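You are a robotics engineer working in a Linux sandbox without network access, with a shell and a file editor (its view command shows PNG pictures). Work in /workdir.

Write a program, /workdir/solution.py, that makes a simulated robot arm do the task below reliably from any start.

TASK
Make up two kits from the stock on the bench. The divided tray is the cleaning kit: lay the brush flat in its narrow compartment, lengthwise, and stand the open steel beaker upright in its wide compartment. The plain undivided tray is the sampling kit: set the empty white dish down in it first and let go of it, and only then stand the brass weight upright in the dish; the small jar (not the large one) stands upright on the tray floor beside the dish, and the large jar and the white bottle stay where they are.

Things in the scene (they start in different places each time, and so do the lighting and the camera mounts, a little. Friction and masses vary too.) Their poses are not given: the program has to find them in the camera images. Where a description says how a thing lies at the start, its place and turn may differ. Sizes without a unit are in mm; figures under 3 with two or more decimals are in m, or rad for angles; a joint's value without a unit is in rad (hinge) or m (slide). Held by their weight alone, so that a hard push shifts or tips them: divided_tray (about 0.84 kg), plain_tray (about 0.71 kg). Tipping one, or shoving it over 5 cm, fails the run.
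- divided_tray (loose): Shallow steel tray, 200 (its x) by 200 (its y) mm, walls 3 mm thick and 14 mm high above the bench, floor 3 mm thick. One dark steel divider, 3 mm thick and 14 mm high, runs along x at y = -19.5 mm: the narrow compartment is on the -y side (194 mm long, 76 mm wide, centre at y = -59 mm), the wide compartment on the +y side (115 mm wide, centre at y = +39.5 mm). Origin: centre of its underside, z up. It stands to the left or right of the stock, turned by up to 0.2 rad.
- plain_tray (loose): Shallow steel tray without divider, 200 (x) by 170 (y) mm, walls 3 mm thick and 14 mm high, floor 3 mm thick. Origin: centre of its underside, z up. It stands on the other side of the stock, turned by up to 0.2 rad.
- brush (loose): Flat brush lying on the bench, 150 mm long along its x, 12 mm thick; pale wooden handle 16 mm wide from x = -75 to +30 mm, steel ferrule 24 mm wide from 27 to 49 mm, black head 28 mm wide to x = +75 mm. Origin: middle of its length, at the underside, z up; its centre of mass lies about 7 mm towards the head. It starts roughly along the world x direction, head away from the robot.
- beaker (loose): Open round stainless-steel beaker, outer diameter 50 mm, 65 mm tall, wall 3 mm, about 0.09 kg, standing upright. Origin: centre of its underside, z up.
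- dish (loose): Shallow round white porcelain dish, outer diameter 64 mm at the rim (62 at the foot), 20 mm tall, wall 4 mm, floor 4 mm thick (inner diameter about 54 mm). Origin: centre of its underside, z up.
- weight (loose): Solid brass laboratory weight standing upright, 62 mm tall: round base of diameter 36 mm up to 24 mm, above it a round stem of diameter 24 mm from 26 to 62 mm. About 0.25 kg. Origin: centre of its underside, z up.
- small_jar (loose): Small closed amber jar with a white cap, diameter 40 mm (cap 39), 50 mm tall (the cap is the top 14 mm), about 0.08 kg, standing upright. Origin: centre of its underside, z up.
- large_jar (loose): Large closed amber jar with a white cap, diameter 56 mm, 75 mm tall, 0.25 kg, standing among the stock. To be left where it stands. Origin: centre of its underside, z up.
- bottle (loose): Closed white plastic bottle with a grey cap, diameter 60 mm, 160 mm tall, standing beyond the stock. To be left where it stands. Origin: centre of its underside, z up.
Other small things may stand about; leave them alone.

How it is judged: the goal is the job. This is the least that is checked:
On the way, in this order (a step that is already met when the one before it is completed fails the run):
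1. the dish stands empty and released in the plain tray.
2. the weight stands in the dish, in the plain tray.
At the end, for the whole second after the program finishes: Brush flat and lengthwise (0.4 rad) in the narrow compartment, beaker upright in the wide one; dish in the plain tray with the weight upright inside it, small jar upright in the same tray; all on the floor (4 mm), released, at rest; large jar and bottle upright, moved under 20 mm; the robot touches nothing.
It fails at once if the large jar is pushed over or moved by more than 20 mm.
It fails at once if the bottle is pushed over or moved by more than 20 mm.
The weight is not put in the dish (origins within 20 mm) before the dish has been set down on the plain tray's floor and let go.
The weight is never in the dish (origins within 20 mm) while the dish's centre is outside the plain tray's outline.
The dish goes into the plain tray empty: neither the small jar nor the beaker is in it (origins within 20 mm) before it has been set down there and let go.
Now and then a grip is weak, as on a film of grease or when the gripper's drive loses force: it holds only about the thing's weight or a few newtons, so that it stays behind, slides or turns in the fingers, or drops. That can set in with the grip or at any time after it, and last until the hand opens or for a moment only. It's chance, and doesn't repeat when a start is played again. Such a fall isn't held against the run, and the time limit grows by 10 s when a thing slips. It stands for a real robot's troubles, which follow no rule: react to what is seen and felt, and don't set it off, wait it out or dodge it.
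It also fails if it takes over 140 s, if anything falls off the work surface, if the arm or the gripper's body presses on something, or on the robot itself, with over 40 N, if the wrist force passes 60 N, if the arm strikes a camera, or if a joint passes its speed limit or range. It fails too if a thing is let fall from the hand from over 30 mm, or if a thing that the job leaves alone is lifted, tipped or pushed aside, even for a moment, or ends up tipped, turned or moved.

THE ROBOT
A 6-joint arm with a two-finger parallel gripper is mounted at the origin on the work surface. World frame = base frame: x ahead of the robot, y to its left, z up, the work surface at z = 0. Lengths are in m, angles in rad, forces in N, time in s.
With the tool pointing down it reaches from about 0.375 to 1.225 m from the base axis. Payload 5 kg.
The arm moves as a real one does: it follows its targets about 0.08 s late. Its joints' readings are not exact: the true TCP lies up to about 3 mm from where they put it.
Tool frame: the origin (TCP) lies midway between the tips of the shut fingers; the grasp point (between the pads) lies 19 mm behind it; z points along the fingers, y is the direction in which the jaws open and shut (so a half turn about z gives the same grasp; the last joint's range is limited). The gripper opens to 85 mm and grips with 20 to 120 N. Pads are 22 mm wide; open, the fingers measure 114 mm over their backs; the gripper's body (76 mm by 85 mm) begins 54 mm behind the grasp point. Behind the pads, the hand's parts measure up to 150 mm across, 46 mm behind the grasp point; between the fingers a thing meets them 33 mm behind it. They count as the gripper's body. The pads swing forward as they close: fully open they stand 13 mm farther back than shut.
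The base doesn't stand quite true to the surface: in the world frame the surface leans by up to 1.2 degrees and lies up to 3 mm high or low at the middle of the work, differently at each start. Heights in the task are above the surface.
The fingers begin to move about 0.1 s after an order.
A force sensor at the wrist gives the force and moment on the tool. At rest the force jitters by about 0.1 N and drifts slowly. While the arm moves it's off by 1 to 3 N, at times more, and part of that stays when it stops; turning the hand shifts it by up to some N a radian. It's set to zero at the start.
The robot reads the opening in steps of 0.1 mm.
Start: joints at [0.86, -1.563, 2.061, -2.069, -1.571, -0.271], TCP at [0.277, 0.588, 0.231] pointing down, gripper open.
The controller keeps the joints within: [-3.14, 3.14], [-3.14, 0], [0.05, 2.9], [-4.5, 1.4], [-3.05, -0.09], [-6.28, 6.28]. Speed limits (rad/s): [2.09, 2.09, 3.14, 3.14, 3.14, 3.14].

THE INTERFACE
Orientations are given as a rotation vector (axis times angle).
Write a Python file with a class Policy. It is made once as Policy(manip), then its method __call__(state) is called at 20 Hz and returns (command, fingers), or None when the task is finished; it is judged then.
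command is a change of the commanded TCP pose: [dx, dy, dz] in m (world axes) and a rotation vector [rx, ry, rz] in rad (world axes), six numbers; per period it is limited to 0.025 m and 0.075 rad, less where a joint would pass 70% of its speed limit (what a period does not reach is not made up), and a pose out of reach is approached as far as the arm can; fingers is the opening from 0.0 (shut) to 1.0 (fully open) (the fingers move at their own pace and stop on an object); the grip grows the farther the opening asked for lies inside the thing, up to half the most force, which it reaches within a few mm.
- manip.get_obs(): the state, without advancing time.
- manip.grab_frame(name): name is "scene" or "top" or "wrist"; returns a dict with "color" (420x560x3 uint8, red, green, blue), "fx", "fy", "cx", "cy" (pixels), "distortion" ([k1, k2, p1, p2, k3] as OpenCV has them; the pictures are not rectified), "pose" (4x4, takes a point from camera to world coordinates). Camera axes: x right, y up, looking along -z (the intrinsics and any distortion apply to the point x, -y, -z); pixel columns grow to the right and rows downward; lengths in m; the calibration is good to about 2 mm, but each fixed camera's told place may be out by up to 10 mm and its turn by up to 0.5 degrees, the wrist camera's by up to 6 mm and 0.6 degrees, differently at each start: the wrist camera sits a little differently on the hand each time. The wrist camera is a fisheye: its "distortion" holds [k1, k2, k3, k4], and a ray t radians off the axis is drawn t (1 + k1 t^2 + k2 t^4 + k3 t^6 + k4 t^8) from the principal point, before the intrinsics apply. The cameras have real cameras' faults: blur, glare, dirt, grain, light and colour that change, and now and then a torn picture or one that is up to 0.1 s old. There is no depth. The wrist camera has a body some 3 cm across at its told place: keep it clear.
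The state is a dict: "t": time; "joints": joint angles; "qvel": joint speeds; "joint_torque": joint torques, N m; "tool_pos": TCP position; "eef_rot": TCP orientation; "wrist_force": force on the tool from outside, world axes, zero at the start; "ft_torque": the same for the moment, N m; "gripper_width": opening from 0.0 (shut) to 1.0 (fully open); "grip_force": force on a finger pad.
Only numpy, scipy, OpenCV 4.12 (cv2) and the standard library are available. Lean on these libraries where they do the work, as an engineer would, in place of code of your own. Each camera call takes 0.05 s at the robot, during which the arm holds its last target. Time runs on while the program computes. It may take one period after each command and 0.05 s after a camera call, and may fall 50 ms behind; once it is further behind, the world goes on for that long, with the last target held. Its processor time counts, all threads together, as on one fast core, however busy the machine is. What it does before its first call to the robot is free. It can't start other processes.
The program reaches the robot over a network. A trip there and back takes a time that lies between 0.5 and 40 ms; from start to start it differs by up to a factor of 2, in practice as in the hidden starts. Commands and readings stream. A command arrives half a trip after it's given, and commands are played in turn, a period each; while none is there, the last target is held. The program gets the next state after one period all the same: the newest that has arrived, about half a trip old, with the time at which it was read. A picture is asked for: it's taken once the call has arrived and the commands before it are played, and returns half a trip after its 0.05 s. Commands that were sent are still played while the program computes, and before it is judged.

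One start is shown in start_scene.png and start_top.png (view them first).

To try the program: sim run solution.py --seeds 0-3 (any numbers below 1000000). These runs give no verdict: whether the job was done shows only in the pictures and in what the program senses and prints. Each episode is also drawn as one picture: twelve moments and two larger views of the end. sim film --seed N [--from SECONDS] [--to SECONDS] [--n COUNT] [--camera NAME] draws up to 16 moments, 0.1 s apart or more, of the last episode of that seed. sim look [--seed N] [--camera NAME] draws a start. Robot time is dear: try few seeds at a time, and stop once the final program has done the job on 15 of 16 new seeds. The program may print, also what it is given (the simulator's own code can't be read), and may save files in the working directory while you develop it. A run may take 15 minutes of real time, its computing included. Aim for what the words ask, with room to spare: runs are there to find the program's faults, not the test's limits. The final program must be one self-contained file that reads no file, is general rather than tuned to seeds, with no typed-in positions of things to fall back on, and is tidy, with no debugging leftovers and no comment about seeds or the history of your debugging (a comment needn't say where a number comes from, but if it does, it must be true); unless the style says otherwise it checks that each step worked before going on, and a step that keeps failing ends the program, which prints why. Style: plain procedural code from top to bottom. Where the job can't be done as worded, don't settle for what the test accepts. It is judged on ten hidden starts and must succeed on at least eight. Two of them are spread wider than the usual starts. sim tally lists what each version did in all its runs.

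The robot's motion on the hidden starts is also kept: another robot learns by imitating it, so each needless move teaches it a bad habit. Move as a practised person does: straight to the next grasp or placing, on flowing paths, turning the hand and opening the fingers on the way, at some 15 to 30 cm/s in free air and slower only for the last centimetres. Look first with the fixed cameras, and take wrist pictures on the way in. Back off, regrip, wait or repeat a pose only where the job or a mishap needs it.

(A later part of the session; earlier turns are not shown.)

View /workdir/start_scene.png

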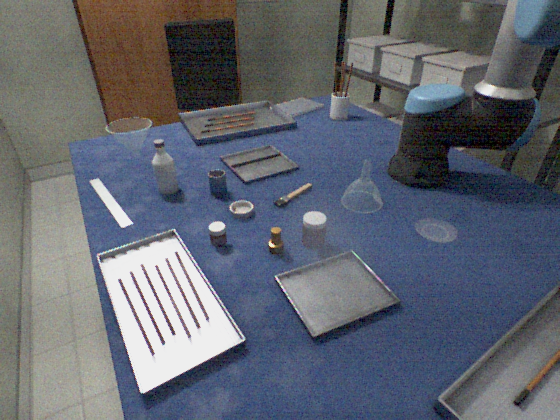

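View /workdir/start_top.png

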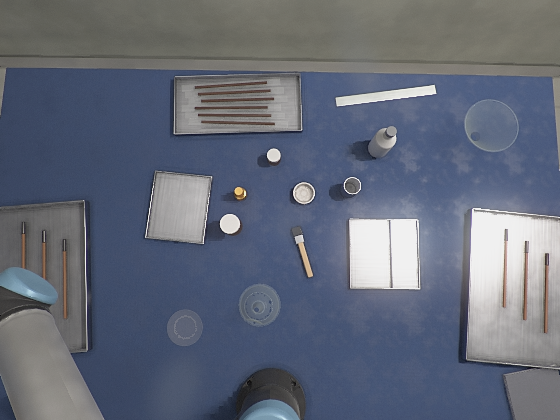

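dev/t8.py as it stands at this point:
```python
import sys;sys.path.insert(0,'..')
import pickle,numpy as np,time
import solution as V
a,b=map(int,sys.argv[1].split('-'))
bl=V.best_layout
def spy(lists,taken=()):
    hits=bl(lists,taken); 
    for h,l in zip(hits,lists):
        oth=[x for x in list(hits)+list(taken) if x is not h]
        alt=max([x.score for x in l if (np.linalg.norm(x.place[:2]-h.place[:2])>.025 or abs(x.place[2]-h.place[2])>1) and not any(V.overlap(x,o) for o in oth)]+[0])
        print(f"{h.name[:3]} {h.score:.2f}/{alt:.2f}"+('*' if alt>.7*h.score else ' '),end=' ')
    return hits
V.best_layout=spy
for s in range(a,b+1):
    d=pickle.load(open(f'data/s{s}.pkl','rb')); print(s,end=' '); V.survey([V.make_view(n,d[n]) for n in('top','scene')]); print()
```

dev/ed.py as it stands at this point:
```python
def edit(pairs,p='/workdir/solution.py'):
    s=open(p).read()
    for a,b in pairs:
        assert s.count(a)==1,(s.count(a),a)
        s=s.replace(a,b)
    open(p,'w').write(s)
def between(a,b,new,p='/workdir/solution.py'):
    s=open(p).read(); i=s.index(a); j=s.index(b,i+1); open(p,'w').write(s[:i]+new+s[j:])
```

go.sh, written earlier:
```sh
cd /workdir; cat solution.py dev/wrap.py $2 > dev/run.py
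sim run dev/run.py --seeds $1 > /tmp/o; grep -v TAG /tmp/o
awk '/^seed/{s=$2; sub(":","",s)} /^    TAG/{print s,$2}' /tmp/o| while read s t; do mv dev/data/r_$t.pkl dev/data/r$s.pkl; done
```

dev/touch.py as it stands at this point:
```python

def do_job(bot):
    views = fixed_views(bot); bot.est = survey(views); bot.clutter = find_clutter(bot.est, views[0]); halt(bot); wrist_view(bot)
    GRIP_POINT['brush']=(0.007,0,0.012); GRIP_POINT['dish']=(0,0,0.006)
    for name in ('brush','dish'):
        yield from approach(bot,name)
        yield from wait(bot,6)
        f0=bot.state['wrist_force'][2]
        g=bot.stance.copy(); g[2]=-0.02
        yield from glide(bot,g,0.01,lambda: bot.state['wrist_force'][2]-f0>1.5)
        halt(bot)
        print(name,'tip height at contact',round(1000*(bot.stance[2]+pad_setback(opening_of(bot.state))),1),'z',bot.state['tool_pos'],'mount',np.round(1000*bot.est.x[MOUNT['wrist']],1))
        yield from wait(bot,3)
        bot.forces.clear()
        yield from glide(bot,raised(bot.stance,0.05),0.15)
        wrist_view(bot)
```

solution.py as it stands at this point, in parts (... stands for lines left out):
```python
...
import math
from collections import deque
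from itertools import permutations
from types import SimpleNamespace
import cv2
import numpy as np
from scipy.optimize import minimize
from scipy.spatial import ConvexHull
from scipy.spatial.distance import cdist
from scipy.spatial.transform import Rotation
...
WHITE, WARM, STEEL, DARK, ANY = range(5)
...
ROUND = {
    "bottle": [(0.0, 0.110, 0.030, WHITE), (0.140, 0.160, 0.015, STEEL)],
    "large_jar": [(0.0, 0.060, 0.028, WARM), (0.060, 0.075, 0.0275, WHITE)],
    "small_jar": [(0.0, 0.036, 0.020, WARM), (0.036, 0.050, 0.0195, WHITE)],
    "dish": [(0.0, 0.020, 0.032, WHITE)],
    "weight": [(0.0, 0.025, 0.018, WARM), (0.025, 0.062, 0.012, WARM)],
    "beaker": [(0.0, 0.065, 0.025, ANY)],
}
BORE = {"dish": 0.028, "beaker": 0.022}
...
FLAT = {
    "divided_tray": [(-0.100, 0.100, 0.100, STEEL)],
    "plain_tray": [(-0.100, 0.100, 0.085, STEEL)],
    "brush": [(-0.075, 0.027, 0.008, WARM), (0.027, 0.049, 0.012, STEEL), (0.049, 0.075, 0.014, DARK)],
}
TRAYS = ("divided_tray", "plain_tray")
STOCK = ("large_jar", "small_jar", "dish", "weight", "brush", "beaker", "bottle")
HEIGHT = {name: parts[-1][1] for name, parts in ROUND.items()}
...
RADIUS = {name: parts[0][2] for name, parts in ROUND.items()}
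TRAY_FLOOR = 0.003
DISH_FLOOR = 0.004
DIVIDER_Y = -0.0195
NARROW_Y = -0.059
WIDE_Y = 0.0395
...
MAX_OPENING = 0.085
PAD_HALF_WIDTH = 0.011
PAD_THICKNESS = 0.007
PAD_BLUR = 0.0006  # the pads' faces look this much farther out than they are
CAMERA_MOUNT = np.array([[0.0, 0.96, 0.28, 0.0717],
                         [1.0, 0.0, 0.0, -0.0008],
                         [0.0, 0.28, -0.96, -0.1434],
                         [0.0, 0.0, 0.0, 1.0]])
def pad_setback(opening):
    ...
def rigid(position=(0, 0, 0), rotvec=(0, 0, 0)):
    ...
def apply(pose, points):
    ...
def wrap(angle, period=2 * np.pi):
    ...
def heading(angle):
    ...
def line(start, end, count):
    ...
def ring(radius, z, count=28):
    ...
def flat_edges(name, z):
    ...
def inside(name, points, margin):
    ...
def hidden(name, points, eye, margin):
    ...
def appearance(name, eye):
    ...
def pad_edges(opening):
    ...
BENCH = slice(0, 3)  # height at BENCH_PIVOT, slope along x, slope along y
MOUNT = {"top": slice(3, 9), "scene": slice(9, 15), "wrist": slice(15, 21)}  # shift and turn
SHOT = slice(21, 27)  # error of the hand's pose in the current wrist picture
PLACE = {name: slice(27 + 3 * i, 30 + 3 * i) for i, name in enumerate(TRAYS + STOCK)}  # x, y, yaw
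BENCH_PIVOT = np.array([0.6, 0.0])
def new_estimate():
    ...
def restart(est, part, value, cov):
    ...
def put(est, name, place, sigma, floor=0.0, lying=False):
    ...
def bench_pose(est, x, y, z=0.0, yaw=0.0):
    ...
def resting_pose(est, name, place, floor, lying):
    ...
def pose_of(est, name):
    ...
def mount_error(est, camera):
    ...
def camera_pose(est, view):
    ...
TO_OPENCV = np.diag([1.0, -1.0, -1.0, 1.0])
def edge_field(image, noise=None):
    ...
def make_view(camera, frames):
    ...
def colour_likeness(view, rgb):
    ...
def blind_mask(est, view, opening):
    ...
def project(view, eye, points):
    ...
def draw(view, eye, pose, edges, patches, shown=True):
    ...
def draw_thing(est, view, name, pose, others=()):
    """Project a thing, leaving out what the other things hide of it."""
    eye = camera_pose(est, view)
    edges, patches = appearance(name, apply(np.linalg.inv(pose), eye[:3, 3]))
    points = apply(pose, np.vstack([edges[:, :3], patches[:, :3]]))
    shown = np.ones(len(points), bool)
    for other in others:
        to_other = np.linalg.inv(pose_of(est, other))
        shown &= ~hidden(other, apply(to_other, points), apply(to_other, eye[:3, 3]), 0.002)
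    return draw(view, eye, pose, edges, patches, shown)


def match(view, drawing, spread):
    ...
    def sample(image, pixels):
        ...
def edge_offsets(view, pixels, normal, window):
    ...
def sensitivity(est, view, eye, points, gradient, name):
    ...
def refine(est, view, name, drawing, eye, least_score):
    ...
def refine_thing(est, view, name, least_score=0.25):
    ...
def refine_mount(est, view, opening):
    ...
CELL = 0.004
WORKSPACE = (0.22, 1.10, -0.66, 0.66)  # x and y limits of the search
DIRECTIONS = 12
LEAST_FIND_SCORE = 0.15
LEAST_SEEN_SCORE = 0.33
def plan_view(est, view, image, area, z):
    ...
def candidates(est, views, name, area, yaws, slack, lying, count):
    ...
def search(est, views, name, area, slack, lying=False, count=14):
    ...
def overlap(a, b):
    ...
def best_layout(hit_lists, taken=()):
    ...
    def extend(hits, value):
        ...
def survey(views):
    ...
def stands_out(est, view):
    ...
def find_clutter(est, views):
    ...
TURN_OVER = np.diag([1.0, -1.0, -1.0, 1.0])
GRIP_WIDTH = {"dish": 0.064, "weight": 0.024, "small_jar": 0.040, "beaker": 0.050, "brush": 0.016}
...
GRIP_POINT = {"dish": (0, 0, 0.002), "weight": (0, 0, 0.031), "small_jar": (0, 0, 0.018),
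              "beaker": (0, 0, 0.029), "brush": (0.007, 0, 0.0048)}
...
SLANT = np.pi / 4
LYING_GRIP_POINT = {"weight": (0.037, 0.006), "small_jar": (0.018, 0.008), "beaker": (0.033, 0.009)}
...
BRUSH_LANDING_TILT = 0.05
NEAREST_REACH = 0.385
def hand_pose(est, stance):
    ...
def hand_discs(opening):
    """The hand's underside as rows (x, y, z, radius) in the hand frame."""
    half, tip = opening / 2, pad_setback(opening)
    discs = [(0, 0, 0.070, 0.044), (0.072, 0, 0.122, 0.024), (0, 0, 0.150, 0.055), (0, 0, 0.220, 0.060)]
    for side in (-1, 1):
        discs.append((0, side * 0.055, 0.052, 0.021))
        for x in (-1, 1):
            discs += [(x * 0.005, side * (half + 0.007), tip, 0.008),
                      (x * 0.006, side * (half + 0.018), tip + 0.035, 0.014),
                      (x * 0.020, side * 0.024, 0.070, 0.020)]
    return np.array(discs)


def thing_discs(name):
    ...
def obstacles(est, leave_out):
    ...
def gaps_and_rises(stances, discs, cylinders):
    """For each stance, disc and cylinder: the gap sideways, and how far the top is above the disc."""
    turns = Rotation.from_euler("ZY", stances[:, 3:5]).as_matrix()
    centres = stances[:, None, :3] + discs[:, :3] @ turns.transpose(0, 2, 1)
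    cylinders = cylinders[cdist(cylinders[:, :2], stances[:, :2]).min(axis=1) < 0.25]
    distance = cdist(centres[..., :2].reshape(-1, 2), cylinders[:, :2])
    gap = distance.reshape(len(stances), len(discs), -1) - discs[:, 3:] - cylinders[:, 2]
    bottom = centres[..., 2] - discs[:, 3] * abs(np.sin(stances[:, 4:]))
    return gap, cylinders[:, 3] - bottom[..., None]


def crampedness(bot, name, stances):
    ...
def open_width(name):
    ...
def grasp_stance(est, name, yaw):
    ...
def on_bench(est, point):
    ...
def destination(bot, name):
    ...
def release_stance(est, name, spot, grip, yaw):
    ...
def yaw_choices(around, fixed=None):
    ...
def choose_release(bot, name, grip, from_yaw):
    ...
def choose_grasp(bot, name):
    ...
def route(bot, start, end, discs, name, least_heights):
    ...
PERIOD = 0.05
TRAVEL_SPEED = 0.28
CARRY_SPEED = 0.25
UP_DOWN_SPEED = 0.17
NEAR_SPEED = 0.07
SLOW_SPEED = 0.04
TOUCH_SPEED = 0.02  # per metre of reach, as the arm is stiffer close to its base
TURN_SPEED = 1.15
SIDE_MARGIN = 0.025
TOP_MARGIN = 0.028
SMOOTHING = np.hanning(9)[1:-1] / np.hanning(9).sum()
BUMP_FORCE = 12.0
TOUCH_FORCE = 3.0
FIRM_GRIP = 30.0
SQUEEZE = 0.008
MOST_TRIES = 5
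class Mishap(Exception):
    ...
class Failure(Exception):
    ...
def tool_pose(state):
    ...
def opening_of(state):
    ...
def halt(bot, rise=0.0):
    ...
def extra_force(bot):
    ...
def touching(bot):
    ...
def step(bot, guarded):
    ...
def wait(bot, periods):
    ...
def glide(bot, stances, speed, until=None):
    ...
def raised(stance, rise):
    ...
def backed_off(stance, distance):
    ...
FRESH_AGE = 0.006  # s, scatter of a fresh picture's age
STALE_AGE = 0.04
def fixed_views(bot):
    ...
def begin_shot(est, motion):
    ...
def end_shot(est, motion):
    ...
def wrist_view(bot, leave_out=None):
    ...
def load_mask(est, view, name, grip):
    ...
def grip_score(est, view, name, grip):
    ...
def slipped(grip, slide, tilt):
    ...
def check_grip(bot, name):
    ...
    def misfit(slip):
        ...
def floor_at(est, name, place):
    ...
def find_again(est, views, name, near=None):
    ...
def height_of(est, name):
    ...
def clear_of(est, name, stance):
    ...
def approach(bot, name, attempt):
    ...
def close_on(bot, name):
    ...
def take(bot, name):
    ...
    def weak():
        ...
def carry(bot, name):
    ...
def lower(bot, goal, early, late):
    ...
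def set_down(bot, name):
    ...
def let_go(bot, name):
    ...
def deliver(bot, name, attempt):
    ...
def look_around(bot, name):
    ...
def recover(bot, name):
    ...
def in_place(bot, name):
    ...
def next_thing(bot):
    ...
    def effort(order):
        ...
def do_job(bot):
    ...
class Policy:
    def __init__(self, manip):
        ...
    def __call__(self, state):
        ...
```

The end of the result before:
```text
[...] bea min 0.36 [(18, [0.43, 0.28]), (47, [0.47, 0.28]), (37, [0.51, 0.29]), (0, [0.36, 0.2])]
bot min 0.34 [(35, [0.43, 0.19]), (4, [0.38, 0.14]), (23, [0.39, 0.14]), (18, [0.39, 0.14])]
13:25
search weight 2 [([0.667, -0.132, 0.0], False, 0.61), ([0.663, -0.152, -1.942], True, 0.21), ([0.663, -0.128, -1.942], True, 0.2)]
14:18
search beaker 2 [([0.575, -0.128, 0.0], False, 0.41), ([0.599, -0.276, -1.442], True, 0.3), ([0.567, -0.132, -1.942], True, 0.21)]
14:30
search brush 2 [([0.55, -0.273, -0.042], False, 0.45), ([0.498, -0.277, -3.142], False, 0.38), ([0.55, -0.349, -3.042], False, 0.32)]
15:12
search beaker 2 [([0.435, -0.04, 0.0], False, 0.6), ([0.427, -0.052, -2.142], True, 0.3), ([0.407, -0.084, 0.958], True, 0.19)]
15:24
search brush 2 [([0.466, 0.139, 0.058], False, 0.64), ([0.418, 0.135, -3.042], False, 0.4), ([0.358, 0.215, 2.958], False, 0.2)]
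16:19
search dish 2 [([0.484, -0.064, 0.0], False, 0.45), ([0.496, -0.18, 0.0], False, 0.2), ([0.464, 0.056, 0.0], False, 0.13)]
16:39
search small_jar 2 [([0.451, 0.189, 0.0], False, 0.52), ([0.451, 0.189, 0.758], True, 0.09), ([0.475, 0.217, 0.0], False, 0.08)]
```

```bash
cd /workdir/dev; python3 - <<'E'
import sys;sys.path.insert(0,'..')
import pickle,numpy as np,solution as V,time
np.set_printoptions(precision=3,suppress=True)
for s,n in((51,'dish'),(12,'dish'),(29,'dish'),(59,'dish'),(41,'brush'),(20,'weight'),(3,'divided_tray'),(27,'divided_tray'),(52,'divided_tray')):
    d=pickle.load(open(f'data/s{s}.pkl','rb')); vs=[V.make_view(c,d[c]) for c in('top','scene')]; t=time.process_time(); est=V.survey(vs)
    print(s,n,round(time.process_time()-t,2),est.x[V.PLACE[n]],[round(V.refine_thing(est,v,n,9) or 0,2) for v in vs])
    if n in V.TRAYS: continue
    for h in V.search(est,vs,n,V.WORKSPACE,2,False,True)[:3]:
        print('   ',h.place,round(h.score,2),[round(V.rate(est,[v],h,2,True),2) for v in vs],[k for k in V.PLACE if np.linalg.norm(est.x[V.PLACE[k]][:2]-h.place[:2])<.1])
E
```

```text
51 dish 0.8 [0.598 0.058 0.   ] [np.float64(0.67), np.float64(0.42)]
    [0.596 0.06  0.   ] 0.3 [np.float64(0.58), np.float64(0.11)] ['large_jar', 'dish']
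    [ 0.656 -0.068  0.   ] 0.23 [np.float64(0.02), np.float64(0.67)] ['large_jar']
    [0.788 0.268 0.   ] 0.22 [np.float64(0.23), np.float64(0.2)] []
12 dish 0.78 [ 0.671 -0.111  0.   ] [np.float64(0.66), np.float64(0.46)]
    [ 0.668 -0.112  0.   ] 0.33 [np.float64(0.49), np.float64(0.2)] ['dish', 'bottle']
    [ 0.468 -0.3    0.   ] 0.3 [np.float64(0.25), np.float64(0.35)] ['divided_tray']
    [ 0.804 -0.02   0.   ] 0.25 [np.float64(0.35), np.float64(0.16)] []
29 dish 0.79 [ 0.541 -0.142  0.   ] [np.float64(0.74), np.float64(0.54)]
    [ 0.54 -0.14  0.  ] 0.46 [np.float64(0.58), np.float64(0.36)] ['dish']
    [ 0.664 -0.088  0.   ] 0.35 [np.float64(0.13), np.float64(0.69)] ['large_jar', 'small_jar']
    [0.52  0.316 0.   ] 0.25 [np.float64(0.27), np.float64(0.23)] ['divided_tray']
59 dish 0.8 [ 0.465 -0.249  0.   ] [np.float64(0.71), np.float64(0.59)]
    [ 0.464 -0.248  0.   ] 0.56 [np.float64(0.6), np.float64(0.52)] ['dish']
    [0.436 0.084 0.   ] 0.35 [np.float64(0.15), np.float64(0.65)] ['large_jar', 'weight']
    [ 0.728 -0.284  0.   ] 0.21 [np.float64(0.12), np.float64(0.32)] ['bottle']
41 brush 0.85 [ 0.43  -0.165 -0.256] [np.float64(0.7), np.float64(0.69)]
    [ 0.432 -0.164 -0.242] 0.65 [np.float64(0.64), np.float64(0.65)] ['brush']
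    [ 0.384 -0.152  2.858] 0.25 [np.float64(0.23), np.float64(0.27)] ['brush']
    [0.828 0.2   1.558] 0.23 [np.float64(0.2), np.float64(0.27)] []
20 weight 0.74 [ 0.451 -0.122  0.   ] [np.float64(0.59), np.float64(0.47)]
    [ 0.448 -0.124  0.   ] 0.49 [np.float64(0.58), np.float64(0.41)] ['weight']
    [ 0.472 -0.092  0.   ] 0.32 [np.float64(0.2), np.float64(0.45)] ['weight']
    [ 0.568 -0.008  0.   ] 0.12 [np.float64(0.13), np.float64(0.1)] ['small_jar']
3 divided_tray 0.75 [ 0.502 -0.408  0.023] [np.float64(0.71), np.float64(0.67)]
27 divided_tray 0.87 [ 0.413 -0.291 -0.065] [np.float64(0.72), np.float64(0.64)]
52 divided_tray 0.89 [ 0.58  -0.246 -0.198] [np.float64(0.8), np.float64(0.65)]
```

```bash
cd /workdir/dev; sed -i 's/apply(to_other, eye\[:3, 3\]), 0.002)/apply(to_other, eye[:3, 3]), 0.007)/' ../solution.py; cat > sm.py <<'E'
import re,numpy as np
R=[]
for l in open('/tmp/t8'):
    m=re.findall(r'(\w{3}) ([\d.]+)/([\d.]+)',l); a=np.array([[float(x[1]),float(x[2])] for x in m]); R.append(np.vstack([a[:2],a[9:]])); N=[x[0] for x in m[:2]+m[9:]]
R=np.array(R)
for i,n in enumerate(N):
    r=R[:,i,1]/R[:,i,0]; o=np.argsort(-r)[:4]; print(n,'min',R[:,i,0].min(),[(int(k),R[k,i].tolist()) for k in o])
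E
OMP_NUM_THREADS=1 python3 t8.py 0-71 > /tmp/t8; python3 sm.py
cat > touch.py <<'E'

def do_job(bot):
    views = fixed_views(bot); bot.est = survey(views); bot.clutter = find_clutter(bot.est, views); halt(bot); wrist_view(bot)
    for name in ('brush',):
        yield from approach(bot,name,1)
        yield from wait(bot,6)
        f0=bot.state['wrist_force'][2]
        g=bot.stance.copy(); g[2]=-0.02
        yield from glide(bot,g,0.006,lambda: bot.state['wrist_force'][2]-f0>1.5)
        halt(bot)
        print(name,'tip height at contact',round(1000*(bot.stance[2]+pad_setback(opening_of(bot.state))),1))
        halt(bot,0.002); yield from wait(bot,3)
E
cat > lie.py <<'E'

_take=take
_L=dict(todo=['small_jar','beaker','weight'])
def take(bot,name):
    yield from _take(bot,name)
    if name in _L['todo']:
        _L['todo'].remove(name)
        s=bot.stance.copy(); s[4]=-1.0; s[2]=0.06
        yield from glide(bot,s,0.1); s=s.copy(); s[2]=0.045; yield from glide(bot,s,0.05); yield from wait(bot,8)
        print('INJECT lay',name); bot.held_width=None; bot.opening=0.085; yield from wait(bot,14)
        yield from glide(bot,raised(bot.stance,0.07),0.1); s=bot.stance.copy(); s[4]=0; yield from glide(bot,s,0.1); yield from wait(bot,8)
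        raise Mishap('injected')
E
(bash go.sh 2 dev/touch.py; bash go.sh 4 dev/touch.py;  bash go.sh 8 dev/touch.py; bash go.sh 11 dev/touch.py; bash go.sh 24-26 dev/touch.py) | grep -E "contact|giving|stopped|Error"; bash go.sh 17 dev/lie.py; bash go.sh 19 dev/lie.py
```

```text
div min 0.47 [(52, [0.6, 0.6]), (27, [0.56, 0.51]), (3, [0.58, 0.52]), (34, [0.47, 0.31])]
pla min 0.41 [(16, [0.56, 0.43]), (4, [0.55, 0.25]), (66, [0.54, 0.23]), (65, [0.51, 0.21])]
lar min 0.52 [(40, [0.74, 0.24]), (14, [0.57, 0.18]), (71, [0.66, 0.2]), (22, [0.74, 0.2])]
sma min 0.46 [(63, [0.78, 0.38]), (29, [0.67, 0.32]), (2, [0.72, 0.34]), (11, [0.5, 0.23])]
dis min 0.3 [(12, [0.33, 0.25]), (60, [0.44, 0.28]), (52, [0.46, 0.29]), (58, [0.34, 0.21])]
wei min 0.38 [(20, [0.5, 0.37]), (60, [0.61, 0.31]), (49, [0.51, 0.19]), (37, [0.49, 0.18])]
bru min 0.44 [(41, [0.68, 0.58]), (18, [0.48, 0.32]), (11, [0.44, 0.29]), (5, [0.51, 0.32])]
bea min 0.36 [(18, [0.43, 0.28]), (37, [0.51, 0.31]), (47, [0.52, 0.29]), (0, [0.36, 0.2])]
bot min 0.34 [(35, [0.43, 0.19]), (4, [0.38, 0.14]), (23, [0.39, 0.14]), (18, [0.39, 0.14])]
    brush tip height at contact 0.3
    brush tip height at contact 1.2
    brush tip height at contact -0.2
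    brush tip height at contact -0.3
    brush tip height at contact 0.3
    brush tip height at contact 0.6
    brush tip height at contact -0.0
seed 17: stopped at 23.85 s: the arm or the gripper's body pressed on something with over 40 N (arm wrist1 on funnel_near0_c20) (23.85 s, 0.72 s of it while the program computed)
  peaks (forces smoothed over 0.04 s; joint_speed as a share of its limit): {'wrist_N': 15.5, 'joint_speed': 0.54}
  printed:
    4.7 dish w=61.5 F=65 fz=0.5
    9.9 done dish {'inhand': [0.6708, 0.6708, 0.0, 0.0], 'touch': -0.0041, 'after': 0.6726}
    12.3 weight w=21.5 F=59 fz=0.6
    INJECT lay weight
    weight: injected
    search weight 2 [([0.385, -0.184, -2.842], True, 0.41), ([0.409, -0.172, 0.0], False, 0.26), ([0.449, -0.328, -2.442], True, 0.16)]
    22.1 small_jar w=37.0 F=60 fz=-0.5
seed 17 drawn, picture: /workdir/pics/film_114_17.png
1 run
seed 19: stopped at 12.23 s: the arm or the gripper's body pressed on something with over 40 N (12.23 s, 0.67 s of it while the program computed)
  peaks (forces smoothed over 0.04 s; joint_speed as a share of its limit): {'wrist_N': 19.75, 'joint_speed': 0.49}
  printed:
    5.0 dish w=61.3 F=65 fz=-0.7
    8.1 done dish {'inhand': [0.5446, 0.5741, 0.003, 0.0], 'touch': 0.0029, 'after': 0.6473}
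    10.7 beaker w=48.3 F=62 fz=-1.2
seed 19 drawn, picture: /workdir/pics/film_115_19.png
1 run
```

```bash
cd /workdir/dev; python3 - <<'E'
from ed import *
edit([('''    discs = [(0, 0, 0.070, 0.044), (0.072, 0, 0.122, 0.024), (0, 0, 0.150, 0.055), (0, 0, 0.220, 0.060)]
''','''    # Body, camera, flange and the arm's wrist; then knuckles, fingertips, finger backs and body corners.
    discs = [(0, 0, 0.070, 0.044), (0.072, 0, 0.122, 0.024), (0, 0, 0.150, 0.055), (0, 0, 0.280, 0.140)]
'''),("min(axis=1) < 0.25]","min(axis=1) < 0.2 + 0.3 * abs(stances[:, 4]).max()]")])
E
cat > lie.py <<'E'

_take=take
_L=dict(todo=['small_jar','beaker','weight'])
def take(bot,name):
    yield from _take(bot,name)
    if name in _L['todo']:
        _L['todo'].remove(name)
        S=np.array([(x,y,0.045,bot.stance[3]+a,-0.95) for x in np.arange(.48,.66,.04) for y in np.arange(-.16,.2,.04) for a in np.arange(-3,3,.4)])
        ob=obstacles(bot.est,name); c=np.concatenate([crampedness(bot,name,k) for k in np.array_split(S,20)])+100*np.maximum(0.13-cdist(S[:,:2],ob[:,:2]).min(1),0)+.2*abs(S[:,3]-bot.stance[3])
        s=S[c.argmin()].copy(); up=s.copy(); up[2]=.16; u0=up.copy(); u0[4]=0
        yield from glide(bot,[raised(bot.stance,.08),u0,up],0.25); yield from glide(bot,s,0.12); yield from wait(bot,8)
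        print('INJECT lay',name,np.round(s,2)); bot.held_width=None; bot.opening=0.085; yield from wait(bot,14)
        yield from glide(bot,raised(bot.stance,0.08),0.15); s=bot.stance.copy(); s[4]=0; yield from glide(bot,s,0.1); yield from wait(bot,8)
        raise Mishap('injected')
E
bash go.sh 17 dev/lie.py; bash go.sh 19 dev/lie.py
```

```text
seed 17: stopped at 97.52 s: the program stopped with an error, or used up its computing time (97.52 s, 1.12 s of it while the program computed)
  peaks (forces smoothed over 0.04 s; joint_speed as a share of its limit): {'wrist_N': 16.34, 'joint_speed': 0.49}
  printed:
    Traceback (most recent call last):
      File "/workdir/dev/run.py", line 1442, in __call__
    OSError: [Errno 27] File too large
    4.7 dish w=61.5 F=65 fz=0.7
    9.9 done dish {'inhand': [0.6761, 0.6761, 0.0, 0.0], 'touch': -0.004, 'after': 0.6788}
    12.3 weight w=21.5 F=59 fz=0.5
    INJECT lay weight [ 0.6  -0.04  0.04 -1.37 -0.95]
    weight: injected
    search weight 2 [([0.596, -0.016, 1.658], True, 0.32), ([0.608, -0.068, 0.0], False, 0.12), ([0.488, -0.024, 1.258], True, 0.06)]
    23.7 small_jar w=37.0 F=60 fz=2.9
    small_jar: the grip is weak, taking it afresh
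    24.9 small_jar w=37.0 F=60 fz=2.8
    small_jar: the grip is weak, taking it afresh
    26.1 small_jar w=37.0 F=60 fz=0.2
    INJECT lay small_jar [ 0.52  0.16  0.04 -1.17 -0.95]
    small_jar: injected
    search small_jar 2 [([0.504, 0.184, -1.142], True, 0.22), ([0.584, 0.008, 3.058], True, 0.09), ([0.44, 0.316, -3.042], True, 0.07)]
    search small_jar 1 [([0.508, 0.188, 1.958], True, 0.48), ([0.516, 0.168, 0.0], False, 0.13), ([0.512, 0.292, 0.0], False, 0.11)]
    search weight 2 [([0.596, -0.025, 1.658], True, 0.27), ([0.592, -0.029, 0.0], False, 0.14), ([0.612, -0.001, 0.0], False, 0.13)]
    search weight 1 [([0.584, 0.011, 0.0], False, 0.28), ([0.596, -0.025, 1.758], True, 0.26), ([0.608, 0.003, 0.0], False, 0.23)]
    weight: it is not where it was seen
    search weight 2 [([0.595, -0.021, 1.658], True, 0.31), ([0.487, 0.027, 0.0], False, 0.08), ([0.499, 0.147, 0.458], True, 0.07)]
    41.7 weight w=20.8 F=60 fz=0.8
    search weight 2 [([0.451, -0.35, 0.0], False, 0.49), ([0.483, -0.334, 0.0], False, 0.22), ([0.395, -0.338, 0.0], False, 0.14)]
    47.7 done weight {'inhand': [0.4629, 0.4629, 0.0, 0.0], 'touch': 0.0034, 'after': 0.0}
    50.3 brush w=13.8 F=59 fz=2.5
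    54.9 done brush {'inhand': [0.7244, 0.7409, 0.006, 0.0], 'touch': -0.0008, 'after': 0.6962}
    57.9 beaker w=49.1 F=62 fz=-0.9
    INJECT lay beaker [ 0.6  -0.12  0.04  0.94 -0.95]
    beaker: injected
    search beaker 2 [([0.576, -0.152, 0.958], True, 0.31), ([0.496, -0.268, 0.0], False, 0.2), ([0.48, -0.268, 0.0], False, 0.19)]
    beaker: it is not where it was seen
    search beaker 2 [([0.575, -0.155, 0.958], True, 0.28), ([0.591, -0.119, 0.0], False, 0.16), ([0.459, -0.183, -2.942], True, 0.14)]
    75.6 beaker w=48.7 F=62 fz=-0.4
    80.6 done beaker {'inhand': [0.4826, 0.5336, 0.003, 0.0], 'touch': 0.0005, 'after': 0.5088}
    small_jar: it is not where it was seen
    search small_jar 2 [([0.507, 0.187, -1.142], True, 0.27), ([0.515, 0.167, -2.542], True, 0.13), ([0.503, 0.211, 0.0], False, 0.1)]
    search small_jar 1 [([0.515, 0.175, 1.958], True, 0.54), ([0.443, 0.319, 0.0], False, 0.11), ([0.495, 0.211, 0.0], False, 0.11)]
    90.9 small_jar w=36.8 F=62 fz=0.2
    97.0 done small_jar {'inhand': [0.4051, 0.6991, 0.009, 0.0], 'touch': -0.004, 'after': 0.7536}
    both kits are made up
seed 17 drawn, picture: /workdir/pics/film_116_17.png
1 run
seed 19: ran (67.13 s, 1.52 s of it while the program computed)
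  peaks (forces smoothed over 0.04 s; joint_speed as a share of its limit): {'wrist_N': 17.18, 'joint_speed': 0.42}
  printed:
    5.0 dish w=61.5 F=65 fz=-0.9
    8.2 done dish {'inhand': [0.5699, 0.5913, 0.003, 0.0], 'touch': 0.0027, 'after': 0.6629}
    10.7 beaker w=48.3 F=62 fz=-0.9
    INJECT lay beaker [ 0.64  0.    0.04  1.03 -0.95]
    beaker: injected
    search beaker 2 [([0.512, -0.02, 0.0], False, 0.28), ([0.636, 0.004, -2.142], True, 0.22), ([0.64, 0.008, 0.0], False, 0.21)]
    23.1 brush w=13.5 F=59 fz=2.2
    27.2 done brush {'inhand': [0.7039, 0.7039, 0.0, 0.0], 'touch': -0.0045, 'after': 0.5945}
    30.0 weight w=21.7 F=59 fz=0.3
    INJECT lay weight [ 0.6  -0.12  0.04  1.39 -0.95]
    weight: injected
    search weight 2 [([0.596, -0.144, -1.642], True, 0.3), ([0.604, -0.12, 0.0], False, 0.22), ([0.612, -0.088, 0.0], False, 0.12)]
    search beaker 2 [([0.628, -0.024, 1.058], True, 0.25), ([0.484, -0.064, 0.0], False, 0.23), ([0.632, -0.02, 0.0], False, 0.17)]
    search beaker 1 [([0.464, -0.068, -1.742], True, 0.32), ([0.616, -0.04, 0.0], False, 0.24), ([0.632, -0.036, 0.858], True, 0.23)]
    weight: it is not where it was seen
    search weight 2 [([0.595, -0.142, -1.742], True, 0.32), ([0.607, -0.122, 0.0], False, 0.27), ([0.483, -0.238, 1.358], True, 0.08)]
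    search beaker 2 [([0.48, -0.072, 0.0], False, 0.22), ([0.472, -0.048, -1.742], True, 0.2), ([0.472, -0.216, -0.142], True, 0.19)]
    search beaker 1 [([0.448, -0.224, -0.142], True, 0.19), ([0.492, -0.212, 0.0], False, 0.17), ([0.472, -0.216, -0.142], True, 0.17)]
    48.1 weight w=20.8 F=60 fz=1.1
    weight: it touched 13 mm early
    weight: the hand met something
    search weight 2 [([0.554, 0.292, 0.0], False, 0.26), ([0.542, 0.256, 0.0], False, 0.16), ([0.546, 0.26, -1.542], True, 0.13)]
    search weight 1 [([0.542, 0.292, 0.0], False, 0.36), ([0.542, 0.26, -1.542], True, 0.2), ([0.518, 0.256, 0.0], False, 0.08)]
    search dish 2 [([0.519, 0.238, 0.0], False, 0.25), ([0.543, 0.286, 0.0], False, 0.19), ([0.655, 0.254, 0.0], False, 0.19)]
    search dish 1 [([0.547, 0.286, 0.0], False, 0.55), ([0.523, 0.234, 0.0], False, 0.39), ([0.523, 0.278, 0.0], False, 0.26)]
    57.1 small_jar w=36.8 F=60 fz=-0.4
    INJECT lay small_jar [ 0.6  -0.12  0.04  1.36 -0.95]
    small_jar: injected
    search small_jar 2 [([0.472, -0.156, -2.542], True, 0.19), ([0.612, -0.04, 0.0], False, 0.18), ([0.592, -0.152, 1.358], True, 0.16)]
    search small_jar 1 [([0.624, -0.048, 0.0], False, 0.26), ([0.592, -0.156, 0.0], False, 0.19), ([0.592, -0.152, 1.358], True, 0.19)]
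    search small_jar 2 [([0.624, -0.012, 0.0], False, 0.15), ([0.608, -0.136, 0.0], False, 0.14), ([0.728, -0.484, 0.0], False, 0.11)]
    search small_jar 2 [([0.744, -0.436, 0.0], False, 0.22), ([0.592, -0.152, 1.358], True, 0.16), ([0.504, -0.176, 0.0], False, 0.16)]
    giving up: the small_jar cannot be found
seed 19 drawn, picture: /workdir/pics/film_117_19.png
1 run
```

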